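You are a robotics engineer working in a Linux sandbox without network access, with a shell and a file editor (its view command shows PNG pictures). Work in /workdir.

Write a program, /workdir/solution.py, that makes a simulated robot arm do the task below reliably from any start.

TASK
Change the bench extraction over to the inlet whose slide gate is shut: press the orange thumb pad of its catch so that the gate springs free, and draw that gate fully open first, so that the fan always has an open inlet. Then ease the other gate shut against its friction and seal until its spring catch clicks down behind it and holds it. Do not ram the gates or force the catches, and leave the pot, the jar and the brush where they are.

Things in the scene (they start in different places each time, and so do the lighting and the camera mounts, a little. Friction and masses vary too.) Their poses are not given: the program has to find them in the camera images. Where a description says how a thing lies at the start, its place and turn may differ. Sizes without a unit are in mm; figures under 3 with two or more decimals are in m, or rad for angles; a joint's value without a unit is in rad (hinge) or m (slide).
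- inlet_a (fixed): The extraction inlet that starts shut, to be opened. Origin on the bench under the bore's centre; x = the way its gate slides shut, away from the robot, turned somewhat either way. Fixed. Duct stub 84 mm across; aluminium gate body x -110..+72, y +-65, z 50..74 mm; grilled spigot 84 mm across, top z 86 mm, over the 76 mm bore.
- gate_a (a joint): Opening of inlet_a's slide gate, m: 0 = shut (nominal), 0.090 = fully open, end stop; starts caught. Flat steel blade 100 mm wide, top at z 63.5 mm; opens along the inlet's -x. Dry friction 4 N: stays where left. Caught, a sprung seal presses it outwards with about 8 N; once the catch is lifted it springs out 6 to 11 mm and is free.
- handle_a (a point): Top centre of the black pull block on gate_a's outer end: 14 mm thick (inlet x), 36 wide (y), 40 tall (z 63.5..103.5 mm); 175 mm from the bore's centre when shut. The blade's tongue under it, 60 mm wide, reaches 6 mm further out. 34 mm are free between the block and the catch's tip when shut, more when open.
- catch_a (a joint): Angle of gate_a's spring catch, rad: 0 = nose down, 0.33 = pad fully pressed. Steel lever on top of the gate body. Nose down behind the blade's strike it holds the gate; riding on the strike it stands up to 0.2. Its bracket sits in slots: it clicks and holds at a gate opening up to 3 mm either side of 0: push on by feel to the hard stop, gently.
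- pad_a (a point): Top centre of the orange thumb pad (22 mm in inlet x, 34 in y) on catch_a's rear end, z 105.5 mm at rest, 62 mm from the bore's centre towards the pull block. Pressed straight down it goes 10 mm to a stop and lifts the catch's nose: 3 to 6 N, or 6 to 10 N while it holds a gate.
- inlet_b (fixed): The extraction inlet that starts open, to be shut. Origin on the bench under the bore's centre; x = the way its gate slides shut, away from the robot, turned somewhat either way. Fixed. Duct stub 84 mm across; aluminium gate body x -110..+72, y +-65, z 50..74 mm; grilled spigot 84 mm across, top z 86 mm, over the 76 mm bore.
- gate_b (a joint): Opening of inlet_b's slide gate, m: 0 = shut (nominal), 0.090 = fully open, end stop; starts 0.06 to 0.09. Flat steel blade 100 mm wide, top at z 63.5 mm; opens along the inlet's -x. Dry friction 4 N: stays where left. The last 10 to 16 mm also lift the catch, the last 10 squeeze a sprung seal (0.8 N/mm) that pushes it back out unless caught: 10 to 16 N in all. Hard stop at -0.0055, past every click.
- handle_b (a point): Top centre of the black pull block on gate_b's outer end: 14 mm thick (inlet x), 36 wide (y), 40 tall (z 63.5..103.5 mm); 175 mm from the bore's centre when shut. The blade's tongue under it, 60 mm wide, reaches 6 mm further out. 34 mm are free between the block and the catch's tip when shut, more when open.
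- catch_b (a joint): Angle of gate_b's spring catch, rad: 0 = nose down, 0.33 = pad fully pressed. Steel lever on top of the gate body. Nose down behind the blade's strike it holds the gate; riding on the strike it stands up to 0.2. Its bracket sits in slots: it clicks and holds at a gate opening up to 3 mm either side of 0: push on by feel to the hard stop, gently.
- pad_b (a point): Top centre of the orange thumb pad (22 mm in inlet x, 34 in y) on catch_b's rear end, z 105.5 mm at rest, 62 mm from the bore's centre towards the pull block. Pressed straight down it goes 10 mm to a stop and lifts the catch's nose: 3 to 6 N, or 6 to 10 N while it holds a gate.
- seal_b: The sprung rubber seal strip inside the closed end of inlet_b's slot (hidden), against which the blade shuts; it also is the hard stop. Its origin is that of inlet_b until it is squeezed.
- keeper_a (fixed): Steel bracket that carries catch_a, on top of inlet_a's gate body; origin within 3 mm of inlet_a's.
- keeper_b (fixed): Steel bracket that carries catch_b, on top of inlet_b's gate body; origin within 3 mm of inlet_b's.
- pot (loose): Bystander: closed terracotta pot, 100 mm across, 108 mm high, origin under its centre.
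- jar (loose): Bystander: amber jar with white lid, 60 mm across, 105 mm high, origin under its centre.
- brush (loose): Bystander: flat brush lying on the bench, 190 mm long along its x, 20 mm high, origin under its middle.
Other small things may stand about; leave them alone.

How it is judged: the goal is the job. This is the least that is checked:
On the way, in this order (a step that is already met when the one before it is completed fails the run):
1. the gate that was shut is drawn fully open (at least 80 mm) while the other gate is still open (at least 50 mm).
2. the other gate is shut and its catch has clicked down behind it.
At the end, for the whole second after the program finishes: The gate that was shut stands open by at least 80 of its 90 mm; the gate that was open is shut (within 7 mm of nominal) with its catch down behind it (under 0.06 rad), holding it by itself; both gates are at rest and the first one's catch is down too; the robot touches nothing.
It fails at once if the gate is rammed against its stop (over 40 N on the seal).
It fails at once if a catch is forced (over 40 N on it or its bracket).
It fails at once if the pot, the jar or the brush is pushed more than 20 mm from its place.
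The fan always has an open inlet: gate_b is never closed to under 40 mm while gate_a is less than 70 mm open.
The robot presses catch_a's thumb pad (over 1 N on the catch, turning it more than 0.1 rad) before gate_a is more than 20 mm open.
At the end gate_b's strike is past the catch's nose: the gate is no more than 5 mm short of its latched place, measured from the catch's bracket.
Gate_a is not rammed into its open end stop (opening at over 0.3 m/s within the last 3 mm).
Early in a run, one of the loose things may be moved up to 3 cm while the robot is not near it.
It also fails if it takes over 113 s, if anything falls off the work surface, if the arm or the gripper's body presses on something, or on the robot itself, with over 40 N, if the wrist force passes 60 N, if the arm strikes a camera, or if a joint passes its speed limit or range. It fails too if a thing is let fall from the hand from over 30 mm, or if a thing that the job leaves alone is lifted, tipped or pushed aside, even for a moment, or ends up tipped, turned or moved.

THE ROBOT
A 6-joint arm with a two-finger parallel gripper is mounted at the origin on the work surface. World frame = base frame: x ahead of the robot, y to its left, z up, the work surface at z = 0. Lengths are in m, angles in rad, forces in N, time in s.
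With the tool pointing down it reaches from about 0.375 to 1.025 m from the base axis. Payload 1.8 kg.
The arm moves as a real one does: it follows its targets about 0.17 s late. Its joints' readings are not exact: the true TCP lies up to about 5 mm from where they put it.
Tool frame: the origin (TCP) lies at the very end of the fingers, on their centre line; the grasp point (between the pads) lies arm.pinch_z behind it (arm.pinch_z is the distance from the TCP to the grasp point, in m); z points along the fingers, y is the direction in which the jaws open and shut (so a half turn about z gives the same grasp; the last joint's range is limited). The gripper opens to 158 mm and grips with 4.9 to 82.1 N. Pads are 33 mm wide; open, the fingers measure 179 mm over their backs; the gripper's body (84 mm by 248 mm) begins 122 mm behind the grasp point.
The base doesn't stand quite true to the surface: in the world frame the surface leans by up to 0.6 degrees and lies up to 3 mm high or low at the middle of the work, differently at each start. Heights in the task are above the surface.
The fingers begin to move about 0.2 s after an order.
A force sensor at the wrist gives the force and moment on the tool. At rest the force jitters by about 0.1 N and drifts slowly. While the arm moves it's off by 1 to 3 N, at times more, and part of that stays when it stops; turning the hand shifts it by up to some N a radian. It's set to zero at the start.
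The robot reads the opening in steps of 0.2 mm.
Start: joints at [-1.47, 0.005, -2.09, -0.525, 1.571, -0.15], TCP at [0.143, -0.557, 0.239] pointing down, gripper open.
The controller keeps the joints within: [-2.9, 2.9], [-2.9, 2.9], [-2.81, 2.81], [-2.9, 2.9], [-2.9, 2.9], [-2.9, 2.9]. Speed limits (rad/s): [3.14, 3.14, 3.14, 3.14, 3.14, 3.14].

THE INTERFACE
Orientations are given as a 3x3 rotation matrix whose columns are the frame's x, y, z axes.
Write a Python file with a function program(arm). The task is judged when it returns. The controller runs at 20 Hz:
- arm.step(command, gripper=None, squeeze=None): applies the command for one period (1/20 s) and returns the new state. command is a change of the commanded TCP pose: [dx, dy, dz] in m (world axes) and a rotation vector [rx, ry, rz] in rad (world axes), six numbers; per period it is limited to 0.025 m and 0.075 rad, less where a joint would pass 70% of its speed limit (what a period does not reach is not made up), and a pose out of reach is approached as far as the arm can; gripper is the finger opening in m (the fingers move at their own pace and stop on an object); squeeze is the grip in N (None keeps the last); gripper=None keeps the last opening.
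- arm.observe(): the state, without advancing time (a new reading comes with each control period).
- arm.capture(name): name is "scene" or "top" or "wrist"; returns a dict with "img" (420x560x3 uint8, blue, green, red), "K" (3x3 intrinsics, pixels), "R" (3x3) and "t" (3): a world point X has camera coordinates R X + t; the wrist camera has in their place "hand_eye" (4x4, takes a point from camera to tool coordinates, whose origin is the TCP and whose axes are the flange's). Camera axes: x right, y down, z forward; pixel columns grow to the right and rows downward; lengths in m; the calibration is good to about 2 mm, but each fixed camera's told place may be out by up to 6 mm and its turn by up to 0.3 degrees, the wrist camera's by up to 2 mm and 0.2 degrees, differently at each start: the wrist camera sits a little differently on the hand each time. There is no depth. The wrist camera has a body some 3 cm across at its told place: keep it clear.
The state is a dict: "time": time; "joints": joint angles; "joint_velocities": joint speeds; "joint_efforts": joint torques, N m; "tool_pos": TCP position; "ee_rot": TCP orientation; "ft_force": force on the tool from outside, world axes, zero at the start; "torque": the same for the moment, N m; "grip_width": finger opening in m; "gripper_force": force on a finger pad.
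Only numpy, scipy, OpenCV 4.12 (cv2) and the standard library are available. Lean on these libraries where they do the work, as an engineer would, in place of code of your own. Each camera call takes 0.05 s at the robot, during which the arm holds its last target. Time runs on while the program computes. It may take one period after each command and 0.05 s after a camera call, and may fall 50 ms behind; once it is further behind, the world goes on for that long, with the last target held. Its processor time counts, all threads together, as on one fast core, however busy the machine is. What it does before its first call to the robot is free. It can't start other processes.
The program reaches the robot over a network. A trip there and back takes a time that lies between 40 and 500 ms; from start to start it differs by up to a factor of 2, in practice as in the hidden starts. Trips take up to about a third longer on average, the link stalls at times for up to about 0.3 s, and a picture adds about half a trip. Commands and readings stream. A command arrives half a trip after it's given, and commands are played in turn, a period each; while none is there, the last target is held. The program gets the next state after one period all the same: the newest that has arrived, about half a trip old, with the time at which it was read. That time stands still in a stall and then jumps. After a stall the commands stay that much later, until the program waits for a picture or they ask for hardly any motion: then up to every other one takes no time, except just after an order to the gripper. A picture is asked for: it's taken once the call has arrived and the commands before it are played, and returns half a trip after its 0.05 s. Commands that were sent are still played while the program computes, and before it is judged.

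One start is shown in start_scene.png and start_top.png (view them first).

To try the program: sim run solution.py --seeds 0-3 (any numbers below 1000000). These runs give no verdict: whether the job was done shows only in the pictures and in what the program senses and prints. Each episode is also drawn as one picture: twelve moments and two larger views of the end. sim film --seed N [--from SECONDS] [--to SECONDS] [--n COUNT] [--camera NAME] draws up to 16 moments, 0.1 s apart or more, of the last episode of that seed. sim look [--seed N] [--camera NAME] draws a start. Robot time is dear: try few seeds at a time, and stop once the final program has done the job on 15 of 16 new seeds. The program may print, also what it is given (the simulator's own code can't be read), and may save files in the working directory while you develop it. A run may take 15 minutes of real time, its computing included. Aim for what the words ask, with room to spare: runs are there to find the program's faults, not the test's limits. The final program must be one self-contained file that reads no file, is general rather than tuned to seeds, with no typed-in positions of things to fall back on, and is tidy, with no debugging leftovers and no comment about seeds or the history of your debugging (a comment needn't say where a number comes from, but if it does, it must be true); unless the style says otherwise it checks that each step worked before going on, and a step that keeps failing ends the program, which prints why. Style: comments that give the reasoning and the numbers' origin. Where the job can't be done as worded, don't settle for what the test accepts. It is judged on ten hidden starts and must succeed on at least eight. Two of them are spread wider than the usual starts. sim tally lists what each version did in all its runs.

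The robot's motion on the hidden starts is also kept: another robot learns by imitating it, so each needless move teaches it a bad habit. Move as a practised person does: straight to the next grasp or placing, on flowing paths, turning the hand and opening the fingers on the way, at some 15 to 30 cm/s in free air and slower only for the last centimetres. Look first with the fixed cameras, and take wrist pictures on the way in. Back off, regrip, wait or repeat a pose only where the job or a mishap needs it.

View /workdir/start_scene.png

View /workdir/start_top.png

```bash
cd /workdir; ls -la; sim --help; sim run --help; sim look --help; sim film --help; python3 -c "import sys; print(sys.version)"; nproc; pip list 2>/dev/null
```

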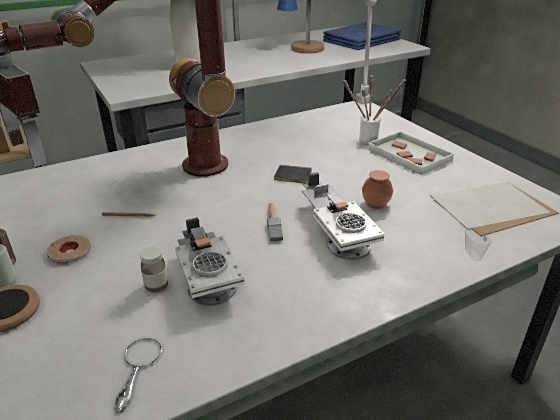

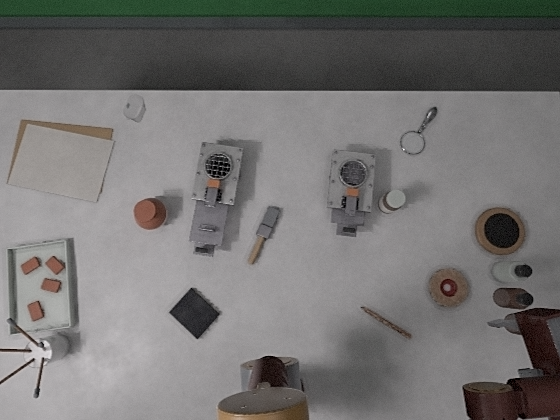

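```text
total 664
drwxr-xr-x  3 agent agent   4096 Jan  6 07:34 .
drwxr-xr-x 23 root  root    4096 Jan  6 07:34 ..
drwxr-xr-x  2 agent agent   4096 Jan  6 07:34 pics
-rw-r--r--  1 agent agent 339026 Jan  1  1970 start_scene.png
-rw-r--r--  1 agent agent 325060 Jan  1  1970 start_top.png
usage: sim [-h] {run,look,film,tally} ...

positional arguments:
  {run,look,film,tally}

options:
  -h, --help            show this help message and exit
usage: sim run [-h] [--seeds SEEDS] [--film] program

positional arguments:
  program

options:
  -h, --help     show this help message and exit
  --seeds SEEDS
  --film
usage: sim look [-h] [--seed SEED] [--camera CAMERA]

options:
  -h, --help       show this help message and exit
  --seed SEED
  --camera CAMERA
usage: sim film [-h] [--seed SEED] [--from START] [--to STOP] [--n N]
                [--camera CAMERA]

options:
  -h, --help       show this help message and exit
  --seed SEED
  --from START
  --to STOP
  --n N
  --camera CAMERA
3.13.15 (main, Aug  5 2026, 12:25:43) [GCC 15.3.0]
4
```

```bash
cd /workdir; sim look --seed 1; sim look --seed 2 --camera top; sim look --seed 3 --camera wrist; ls pics; python3 -c "import cv2, scipy, numpy; print(cv2.__version__, scipy.__version__, numpy.__version__)"; python3 -c "import matplotlib"; sim tally
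```

```bash
cd /workdir; mkdir -p dev; python3 -c "
import cv2
a=cv2.imread('start_top.png'); cv2.imwrite('dev/z.png', cv2.resize(a[120:280,170:420],None,fx=5,fy=5,interpolation=cv2.INTER_CUBIC))
a=cv2.imread('start_scene.png'); cv2.imwrite('dev/z2.png', cv2.resize(a[160:320,150:400],None,fx=5,fy=5,interpolation=cv2.INTER_CUBIC))"
```

View /workdir/dev/z.png

View /workdir/dev/z2.png

```text
picture: /workdir/pics/look_1.png
picture: /workdir/pics/look_2.png
picture: /workdir/pics/look_3.png
look_1.png
look_2.png
look_3.png
4.12.0 1.16.1 2.3.5
no runs yet
Traceback (most recent call last):
  File "<string>", line 1, in <module>
    import matplotlib
ModuleNotFoundError: No module named 'matplotlib'
```

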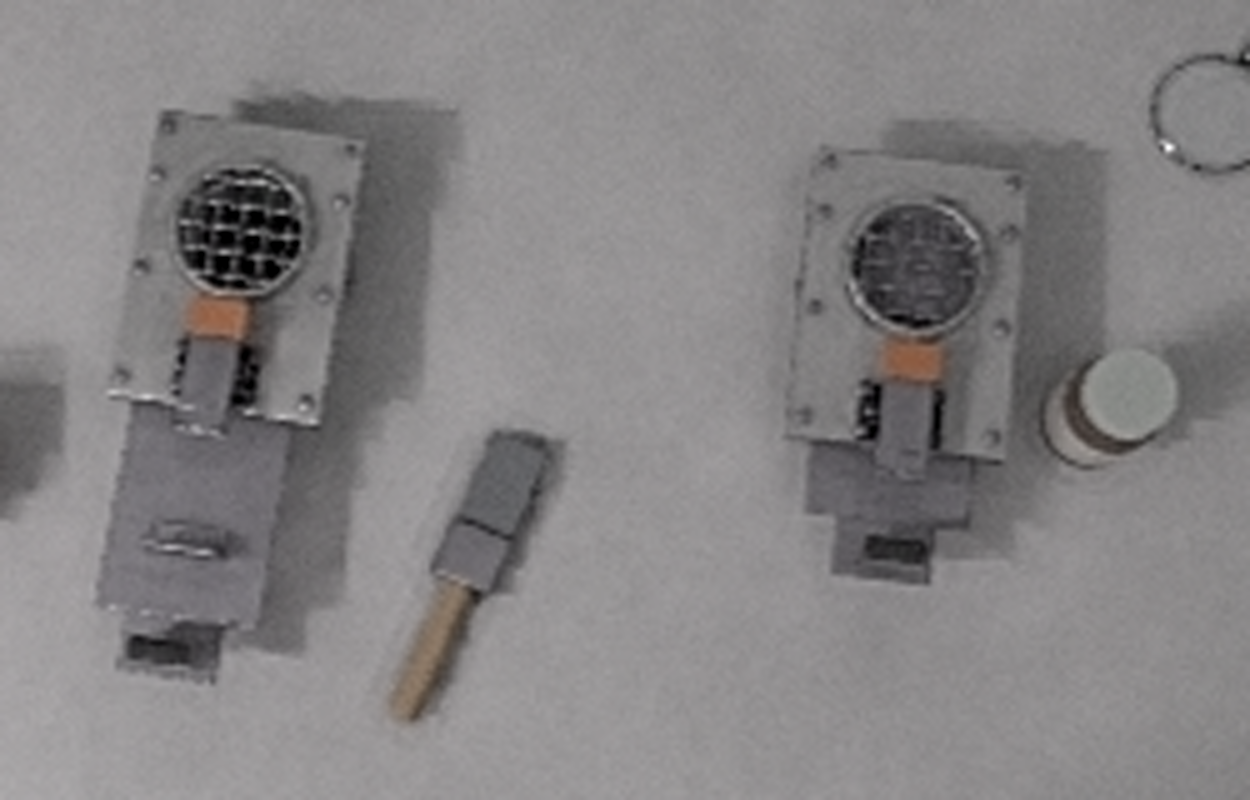

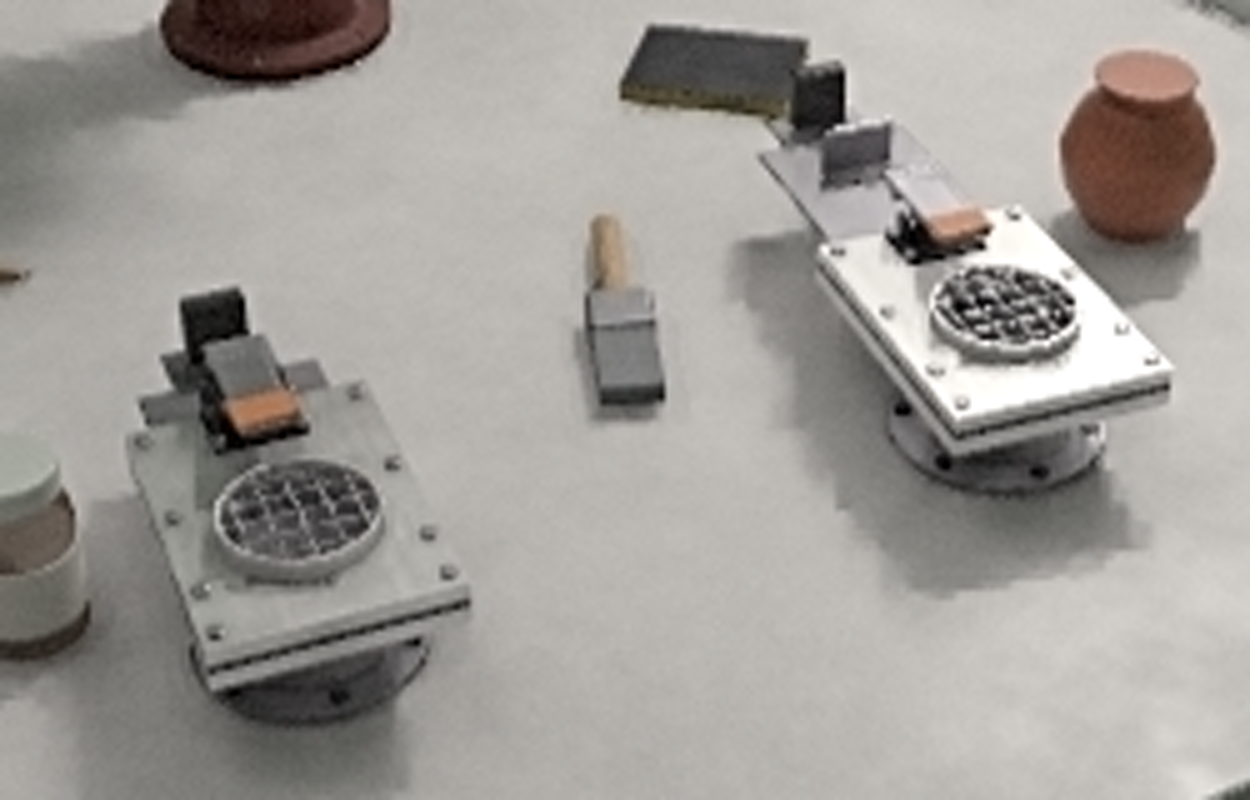

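View /workdir/pics/look_1.png

View /workdir/pics/look_2.png

View /workdir/pics/look_3.png

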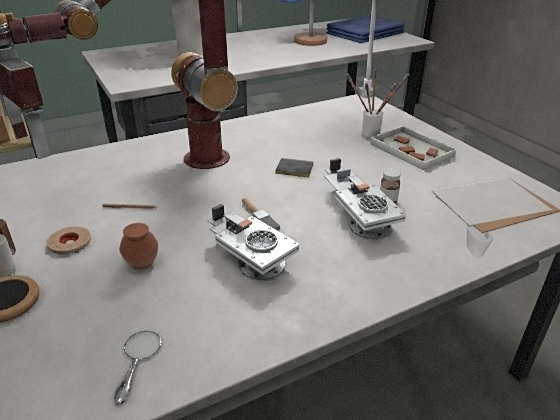

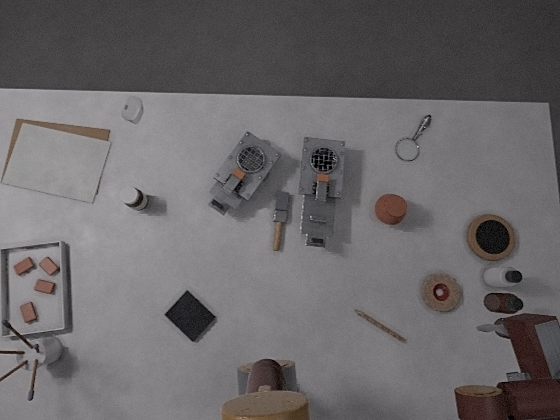

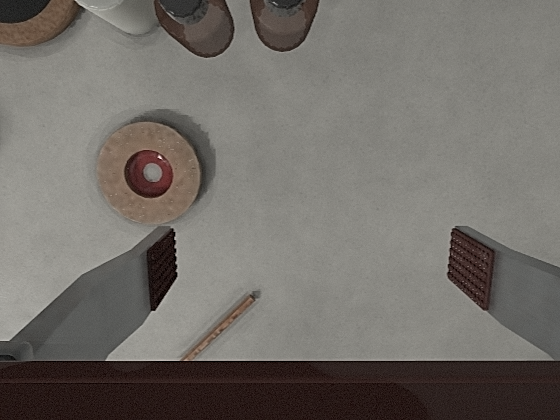

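```bash
cd /workdir; cat > dev/grab.py <<'E'
import numpy as np, pickle, time, os
def program(arm):
    np.set_printoptions(precision=4, suppress=True)
    s=arm.observe(); print(s, arm.pinch_z, [a for a in dir(arm) if not a.startswith('_')])
    d={}
    for n in ('top','scene','wrist'):
        d[n]=arm.capture(n); print(n, arm.observe()['time'], {k:v for k,v in d[n].items() if k!='img'})
    d['s']=s
    i=0
    while os.path.exists(f'/workdir/dev/g{i}.pkl'): i+=1
    pickle.dump(d,open(f'/workdir/dev/g{i}.pkl','wb'))
E
sim run dev/grab.py --seeds 0-1; ls dev
```

```text
seed 0: ran (2.96 s)
  peaks (forces smoothed over 0.04 s; joint_speed as a share of its limit): {'wrist_N': 0.76, 'joint_speed': 0.0}
  printed:
    {'time': 0.0, 'joints': array([-1.4704,  0.0056, -2.0998, -0.5187,  1.5709, -0.1505]), 'joint_velocities': array([-0.0037,  0.0068, -0.0086,  0.0052, -0.006 ,  0.0003]), 'joint_efforts': array([ -0.0574, -38.41  ,  23.6942,  -5.3636,  -0.0035,   0.0056]), 'tool_pos': array([ 0.1421, -0.5502,  0.2319]), 'ee_rot': array([[ 0.2482, -0.9687, -0.0015],
           [-0.9686, -0.2482,  0.0157],
           [-0.0156, -0.0025, -0.9999]]), 'ft_force': array([0., 0., 0.]), 'torque': array([-0.0001, -0.0011,  0.0006]), 'gripper_force': 0.0, 'grip_width': 0.157928} 0.0115 ['PlanningError', 'capture', 'observe', 'pinch_z', 'step']
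    top 0.3667 {'K': array([[405.4632,   0.    , 273.8423],
           [  0.    , 405.4632, 210.3586],
           [  0.    ,   0.    ,   1.    ]]), 'R': array([[-0.0073, -1.    , -0.004 ],
           [-0.984 ,  0.0079, -0.1782],
           [ 0.1783,  0.0026, -0.984 ]]), 't': array([-0.0006,  0.55  ,  1.1856])}
    scene 0.9583 {'K': array([[492.2242,   0.    , 278.5488],
           [  0.    , 492.2242, 207.7053],
           [  0.    ,   0.    ,   1.    ]]), 'R': array([[ 0.4546,  0.8907,  0.0089],
           [ 0.5064, -0.2502, -0.8252],
           [-0.7328,  0.3796, -0.5647]]), 't': array([-0.2521, -0.1927,  1.8339])}
    wrist 1.4583 {'K': array([[406.7143,   0.    , 278.0611],
           [  0.    , 406.7143, 212.3947],
           [  0.    ,   0.    ,   1.    ]]), 'hand_eye': array([[ 0.    , -0.9774, -0.2116,  0.0733],
           [ 1.    , -0.    ,  0.0002, -0.0201],
           [-0.0002, -0.2116,  0.9774, -0.2267],
           [ 0.    ,  0.    ,  0.    ,  1.    ]])}
seed 1: ran (3.43 s)
  peaks (forces smoothed over 0.04 s; joint_speed as a share of its limit): {'wrist_N': 0.74, 'joint_speed': 0.0}
  printed:
    {'time': 0.0, 'joints': array([-1.4705,  0.0056, -2.0997, -0.5187,  1.5708, -0.1505]), 'joint_velocities': array([-0.005 ,  0.0076, -0.0088,  0.0073, -0.0031,  0.0011]), 'joint_efforts': array([  0.2216, -38.6197,  23.6288,  -5.3521,   0.03  ,   0.0131]), 'tool_pos': array([ 0.142 , -0.5502,  0.2319]), 'ee_rot': array([[ 0.2481, -0.9687, -0.0016],
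           [-0.9686, -0.2481,  0.0157],
           [-0.0156, -0.0024, -0.9999]]), 'ft_force': array([0., 0., 0.]), 'torque': array([0.0123, 0.0082, 0.0046]), 'gripper_force': 0.0, 'grip_width': 0.157928} 0.0115 ['PlanningError', 'capture', 'observe', 'pinch_z', 'step']
    top 0.4917 {'K': array([[405.4632,   0.    , 273.8423],
           [  0.    , 405.4632, 210.3586],
           [  0.    ,   0.    ,   1.    ]]), 'R': array([[-0.0199, -0.9998, -0.004 ],
           [-0.9838,  0.0203, -0.1781],
           [ 0.1782,  0.0004, -0.984 ]]), 't': array([0.0218, 0.5461, 1.2067])}
    scene 1.1583 {'K': array([[492.2242,   0.    , 278.5488],
           [  0.    , 492.2242, 207.7053],
           [  0.    ,   0.    ,   1.    ]]), 'R': array([[ 0.4709,  0.8822,  0.004 ],
           [ 0.479 , -0.2519, -0.8409],
           [-0.7408,  0.3979, -0.5412]]), 't': array([-0.2679, -0.1849,  1.8236])}
    wrist 1.8167 {'K': array([[406.7143,   0.    , 278.0611],
           [  0.    , 406.7143, 212.3947],
           [  0.    ,   0.    ,   1.    ]]), 'hand_eye': array([[ 0.    , -0.9774, -0.2116,  0.0733],
           [ 1.    , -0.    ,  0.0002, -0.0201],
           [-0.0002, -0.2116,  0.9774, -0.2267],
           [ 0.    ,  0.    ,  0.    ,  1.    ]])}
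2 run
g0.pkl
g1.pkl
grab.py
z.png
z2.png
```

```bash
cd /workdir; mkdir -p dev/top dev/scene; time (for s in $(seq 0 39); do sim look --seed $s --camera top >/dev/null; mv pics/look_$s.png dev/top/$s.png; sim look --seed $s --camera scene >/dev/null; mv pics/look_$s.png dev/scene/$s.png; done); python3 -c "
import cv2, numpy as np
ims=[cv2.imread(f'dev/top/{i}.png')[90:310,110:450] for i in range(30)]
cv2.imwrite('dev/z.png', np.vstack([np.hstack(ims[i*5:i*5+5]) for i in range(6)]))
ims=[cv2.imread(f'dev/scene/{i}.png')[130:350,100:440] for i in range(30)]
cv2.imwrite('dev/z2.png', np.vstack([np.hstack(ims[i*5:i*5+5]) for i in range(6)]))"; sim tally
```

View /workdir/dev/z.png

View /workdir/dev/z2.png

```text
version 1, dev/grab.py: 2 runs, on seeds 0-1; peak wrist force 1 N, highest fall 0 mm, largest shift of a thing to be left alone 0 mm
The program as it stands hasn't run.
mv: cannot stat 'pics/look_0.png': No such file or directory
mv: cannot stat 'pics/look_0.png': No such file or directory
mv: cannot stat 'pics/look_1.png': No such file or directory
mv: cannot stat 'pics/look_2.png': No such file or directory
mv: cannot stat 'pics/look_3.png': No such file or directory
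mv: cannot stat 'pics/look_4.png': No such file or directory
mv: cannot stat 'pics/look_5.png': No such file or directory
mv: cannot stat 'pics/look_6.png': No such file or directory
mv: cannot stat 'pics/look_7.png': No such file or directory
mv: cannot stat 'pics/look_8.png': No such file or directory
mv: cannot stat 'pics/look_9.png': No such file or directory
mv: cannot stat 'pics/look_10.png': No such file or directory
mv: cannot stat 'pics/look_11.png': No such file or directory
mv: cannot stat 'pics/look_12.png': No such file or directory
mv: cannot stat 'pics/look_13.png': No such file or directory
mv: cannot stat 'pics/look_14.png': No such file or directory
mv: cannot stat 'pics/look_15.png': No such file or directory
mv: cannot stat 'pics/look_16.png': No such file or directory
mv: cannot stat 'pics/look_17.png': No such file or directory
mv: cannot stat 'pics/look_18.png': No such file or directory
mv: cannot stat 'pics/look_19.png': No such file or directory
mv: cannot stat 'pics/look_20.png': No such file or directory
mv: cannot stat 'pics/look_21.png': No such file or directory
mv: cannot stat 'pics/look_22.png': No such file or directory
mv: cannot stat 'pics/look_23.png': No such file or directory
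mv: cannot stat 'pics/look_24.png': No such file or directory
mv: cannot stat 'pics/look_25.png': No such file or directory
mv: cannot stat 'pics/look_26.png': No such file or directory
mv: cannot stat 'pics/look_27.png': No such file or directory
mv: cannot stat 'pics/look_28.png': No such file or directory
mv: cannot stat 'pics/look_29.png': No such file or directory
mv: cannot stat 'pics/look_30.png': No such file or directory
mv: cannot stat 'pics/look_31.png': No such file or directory
mv: cannot stat 'pics/look_32.png': No such file or directory
mv: cannot stat 'pics/look_33.png': No such file or directory
mv: cannot stat 'pics/look_34.png': No such file or directory
mv: cannot stat 'pics/look_35.png': No such file or directory
mv: cannot stat 'pics/look_36.png': No such file or directory
mv: cannot stat 'pics/look_37.png': No such file or directory
mv: cannot stat 'pics/look_38.png': No such file or directory
mv: cannot stat 'pics/look_39.png': No such file or directory

real	1m41.100s
user	0m2.320s
sys	0m0.656s
[ WARN:0@0.009] global loadsave.cpp:275 findDecoder imread_('dev/top/0.png'): can't open/read file: check file path/integrity
Traceback (most recent call last):
  File "<string>", line 3, in <module>
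    ims=[cv2.imread(f'dev/top/{i}.png')[90:310,110:450] for i in range(30)]
         ~~~~~~~~~~~~~~~~~~~~~~~~~~~~~~^^^^^^^^^^^^^^^^
TypeError: 'NoneType' object is not subscriptable
```

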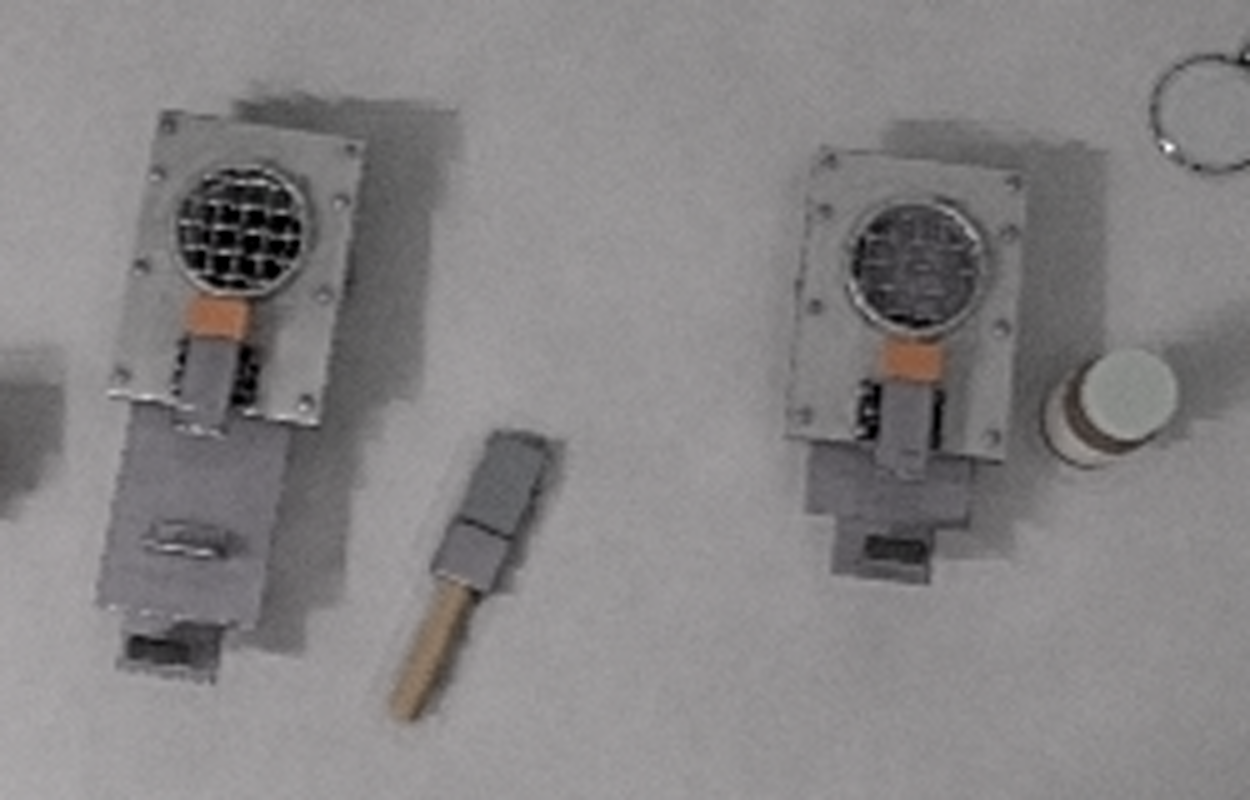

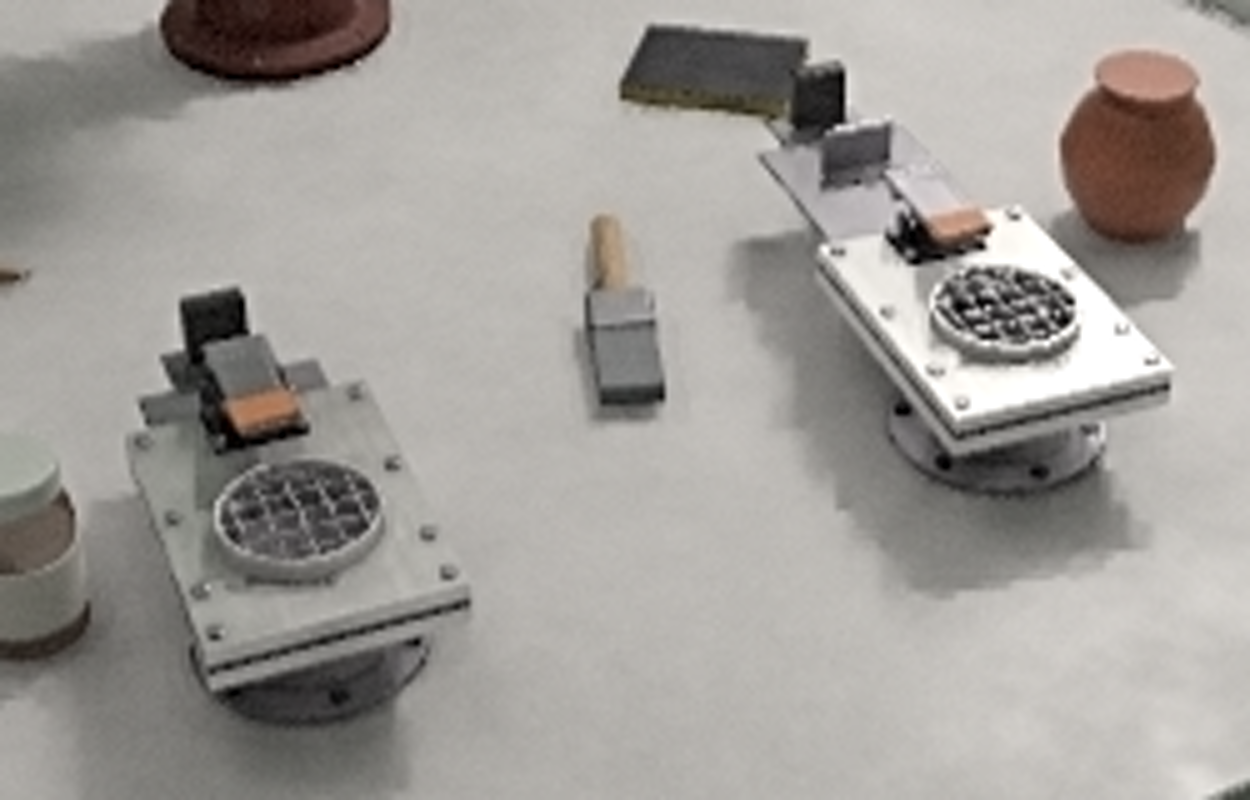

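```bash
cd /workdir; ls -lt --time-style=full-iso pics dev/top dev/scene | head -150
```

```text
pics:
total 14016
-rw-r--r-- 1 agent agent 321996 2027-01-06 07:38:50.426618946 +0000 look_83.png
-rw-r--r-- 1 agent agent 325507 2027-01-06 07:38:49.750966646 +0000 look_82.png
-rw-r--r-- 1 agent agent 327071 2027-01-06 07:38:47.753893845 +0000 look_81.png
-rw-r--r-- 1 agent agent 315670 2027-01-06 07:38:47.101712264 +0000 look_80.png
-rw-r--r-- 1 agent agent 325275 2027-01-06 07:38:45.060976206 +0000 look_79.png
-rw-r--r-- 1 agent agent 325360 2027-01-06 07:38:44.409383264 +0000 look_78.png
-rw-r--r-- 1 agent agent 329349 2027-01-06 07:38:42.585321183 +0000 look_77.png
-rw-r--r-- 1 agent agent 325607 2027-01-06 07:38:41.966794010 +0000 look_76.png
-rw-r--r-- 1 agent agent 337011 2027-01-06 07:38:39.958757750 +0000 look_75.png
-rw-r--r-- 1 agent agent 309962 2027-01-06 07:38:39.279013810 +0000 look_74.png
-rw-r--r-- 1 agent agent 316840 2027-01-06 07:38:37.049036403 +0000 look_73.png
-rw-r--r-- 1 agent agent 312096 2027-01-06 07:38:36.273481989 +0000 look_72.png
-rw-r--r-- 1 agent agent 329974 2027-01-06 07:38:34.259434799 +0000 look_71.png
-rw-r--r-- 1 agent agent 319591 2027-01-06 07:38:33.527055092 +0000 look_70.png
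-rw-r--r-- 1 agent agent 337274 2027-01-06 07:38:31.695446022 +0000 look_69.png
-rw-r--r-- 1 agent agent 325404 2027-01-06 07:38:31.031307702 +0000 look_68.png
-rw-r--r-- 1 agent agent 323443 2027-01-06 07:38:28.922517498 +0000 look_67.png
-rw-r--r-- 1 agent agent 315460 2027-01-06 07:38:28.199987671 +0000 look_66.png
-rw-r--r-- 1 agent agent 331607 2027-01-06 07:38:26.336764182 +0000 look_65.png
-rw-r--r-- 1 agent agent 319693 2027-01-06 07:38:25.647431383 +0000 look_64.png
-rw-r--r-- 1 agent agent 324802 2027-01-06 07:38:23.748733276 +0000 look_63.png
-rw-r--r-- 1 agent agent 319562 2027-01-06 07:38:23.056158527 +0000 look_62.png
-rw-r--r-- 1 agent agent 319714 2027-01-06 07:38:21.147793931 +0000 look_61.png
-rw-r--r-- 1 agent agent 322406 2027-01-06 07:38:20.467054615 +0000 look_60.png
-rw-r--r-- 1 agent agent 321353 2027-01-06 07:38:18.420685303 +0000 look_59.png
-rw-r--r-- 1 agent agent 327915 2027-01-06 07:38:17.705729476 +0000 look_58.png
-rw-r--r-- 1 agent agent 338062 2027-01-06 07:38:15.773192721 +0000 look_57.png
-rw-r--r-- 1 agent agent 312632 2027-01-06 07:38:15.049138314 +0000 look_56.png
-rw-r--r-- 1 agent agent 322243 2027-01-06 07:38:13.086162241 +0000 look_55.png
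-rw-r--r-- 1 agent agent 314482 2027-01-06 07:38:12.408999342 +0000 look_54.png
-rw-r--r-- 1 agent agent 332727 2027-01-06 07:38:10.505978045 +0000 look_53.png
-rw-r--r-- 1 agent agent 321706 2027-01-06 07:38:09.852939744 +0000 look_52.png
-rw-r--r-- 1 agent agent 319860 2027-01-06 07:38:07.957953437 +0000 look_51.png
-rw-r--r-- 1 agent agent 320259 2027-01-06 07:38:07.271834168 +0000 look_50.png
-rw-r--r-- 1 agent agent 321420 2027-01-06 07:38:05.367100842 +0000 look_49.png
-rw-r--r-- 1 agent agent 318570 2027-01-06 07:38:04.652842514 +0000 look_48.png
-rw-r--r-- 1 agent agent 328950 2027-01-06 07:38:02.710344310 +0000 look_47.png
-rw-r--r-- 1 agent agent 318278 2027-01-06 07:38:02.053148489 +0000 look_46.png
-rw-r--r-- 1 agent agent 331566 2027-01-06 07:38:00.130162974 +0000 look_45.png
-rw-r--r-- 1 agent agent 326409 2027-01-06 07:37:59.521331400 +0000 look_44.png
-rw-r--r-- 1 agent agent 328101 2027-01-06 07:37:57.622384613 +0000 look_43.png
-rw-r--r-- 1 agent agent 319561 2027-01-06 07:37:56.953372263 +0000 look_42.png
-rw-r--r-- 1 agent agent 337044 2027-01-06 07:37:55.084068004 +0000 look_41.png
-rw-r--r-- 1 agent agent 326599 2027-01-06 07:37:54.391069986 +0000 look_40.png

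dev/top:
total 12460
-rw-r--r-- 1 agent agent 342269 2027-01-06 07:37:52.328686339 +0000 39.png
-rw-r--r-- 1 agent agent 310123 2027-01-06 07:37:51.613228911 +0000 38.png
-rw-r--r-- 1 agent agent 330175 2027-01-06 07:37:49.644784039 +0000 37.png
-rw-r--r-- 1 agent agent 319736 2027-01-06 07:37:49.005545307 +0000 36.png
-rw-r--r-- 1 agent agent 326292 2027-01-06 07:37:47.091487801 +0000 35.png
-rw-r--r-- 1 agent agent 317145 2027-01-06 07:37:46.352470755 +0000 34.png
-rw-r--r-- 1 agent agent 315575 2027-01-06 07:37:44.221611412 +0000 33.png
-rw-r--r-- 1 agent agent 324897 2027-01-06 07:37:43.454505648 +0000 32.png
-rw-r--r-- 1 agent agent 334014 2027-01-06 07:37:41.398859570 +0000 31.png
-rw-r--r-- 1 agent agent 320356 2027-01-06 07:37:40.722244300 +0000 30.png
-rw-r--r-- 1 agent agent 328548 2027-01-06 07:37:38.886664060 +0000 29.png
-rw-r--r-- 1 agent agent 311250 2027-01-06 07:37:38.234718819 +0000 28.png
-rw-r--r-- 1 agent agent 330076 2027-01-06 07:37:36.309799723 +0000 27.png
-rw-r--r-- 1 agent agent 318970 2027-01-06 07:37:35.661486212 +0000 26.png
-rw-r--r-- 1 agent agent 324848 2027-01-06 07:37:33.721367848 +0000 25.png
-rw-r--r-- 1 agent agent 326380 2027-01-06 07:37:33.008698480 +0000 24.png
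-rw-r--r-- 1 agent agent 332148 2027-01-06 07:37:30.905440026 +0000 23.png
-rw-r--r-- 1 agent agent 324808 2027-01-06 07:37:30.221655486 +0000 22.png
-rw-r--r-- 1 agent agent 326162 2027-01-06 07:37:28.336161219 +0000 21.png
-rw-r--r-- 1 agent agent 325741 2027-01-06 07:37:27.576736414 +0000 20.png
-rw-r--r-- 1 agent agent 322095 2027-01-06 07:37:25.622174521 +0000 19.png
-rw-r--r-- 1 agent agent 318858 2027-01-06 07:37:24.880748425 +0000 18.png
-rw-r--r-- 1 agent agent 330441 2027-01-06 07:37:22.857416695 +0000 17.png
-rw-r--r-- 1 agent agent 318652 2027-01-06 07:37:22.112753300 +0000 16.png
-rw-r--r-- 1 agent agent 333513 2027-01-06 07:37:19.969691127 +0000 15.png
-rw-r--r-- 1 agent agent 327479 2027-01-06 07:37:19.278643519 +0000 14.png
-rw-r--r-- 1 agent agent 331446 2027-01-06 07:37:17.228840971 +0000 13.png
-rw-r--r-- 1 agent agent 321274 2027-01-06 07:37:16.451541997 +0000 12.png
-rw-r--r-- 1 agent agent 327098 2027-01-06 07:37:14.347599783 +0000 11.png
-rw-r--r-- 1 agent agent 320796 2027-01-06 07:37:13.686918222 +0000 10.png
-rw-r--r-- 1 agent agent 332876 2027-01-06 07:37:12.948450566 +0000 9.png
-rw-r--r-- 1 agent agent 326056 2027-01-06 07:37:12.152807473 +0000 8.png
-rw-r--r-- 1 agent agent 333382 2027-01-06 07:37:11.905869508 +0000 7.png
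-rw-r--r-- 1 agent agent 321659 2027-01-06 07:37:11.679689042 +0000 6.png
-rw-r--r-- 1 agent agent 331573 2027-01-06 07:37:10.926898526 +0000 5.png
-rw-r--r-- 1 agent agent 316828 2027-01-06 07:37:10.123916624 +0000 4.png
-rw-r--r-- 1 agent agent 319917 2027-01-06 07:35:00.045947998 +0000 3.png
-rw-r--r-- 1 agent agent 326056 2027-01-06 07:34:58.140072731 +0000 2.png
-rw-r--r-- 1 agent agent 333382 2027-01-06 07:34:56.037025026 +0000 1.png

dev/scene:
total 0
```

```bash
cd /workdir; mkdir dev/all; for i in $(seq 1 39); do mv dev/top/$i.png dev/all/$i.png; done; for i in $(seq 40 83); do mv pics/look_$i.png dev/all/$i.png; done; for s in $(seq 0 39); do cp dev/all/$((4+2*s)).png dev/top/$s.png; cp dev/all/$((5+2*s)).png dev/scene/$s.png; done; rm -r dev/all; python3 -c "
import cv2, numpy as np
ims=[cv2.imread(f'dev/top/{i}.png')[90:310,110:450] for i in range(30)]
cv2.imwrite('dev/z.png', np.vstack([np.hstack(ims[i*5:i*5+5]) for i in range(6)]))
ims=[cv2.imread(f'dev/scene/{i}.png')[130:350,100:440] for i in range(30)]
cv2.imwrite('dev/z2.png', np.vstack([np.hstack(ims[i*5:i*5+5]) for i in range(6)]))"
```

View /workdir/dev/z.png

View /workdir/dev/z2.png

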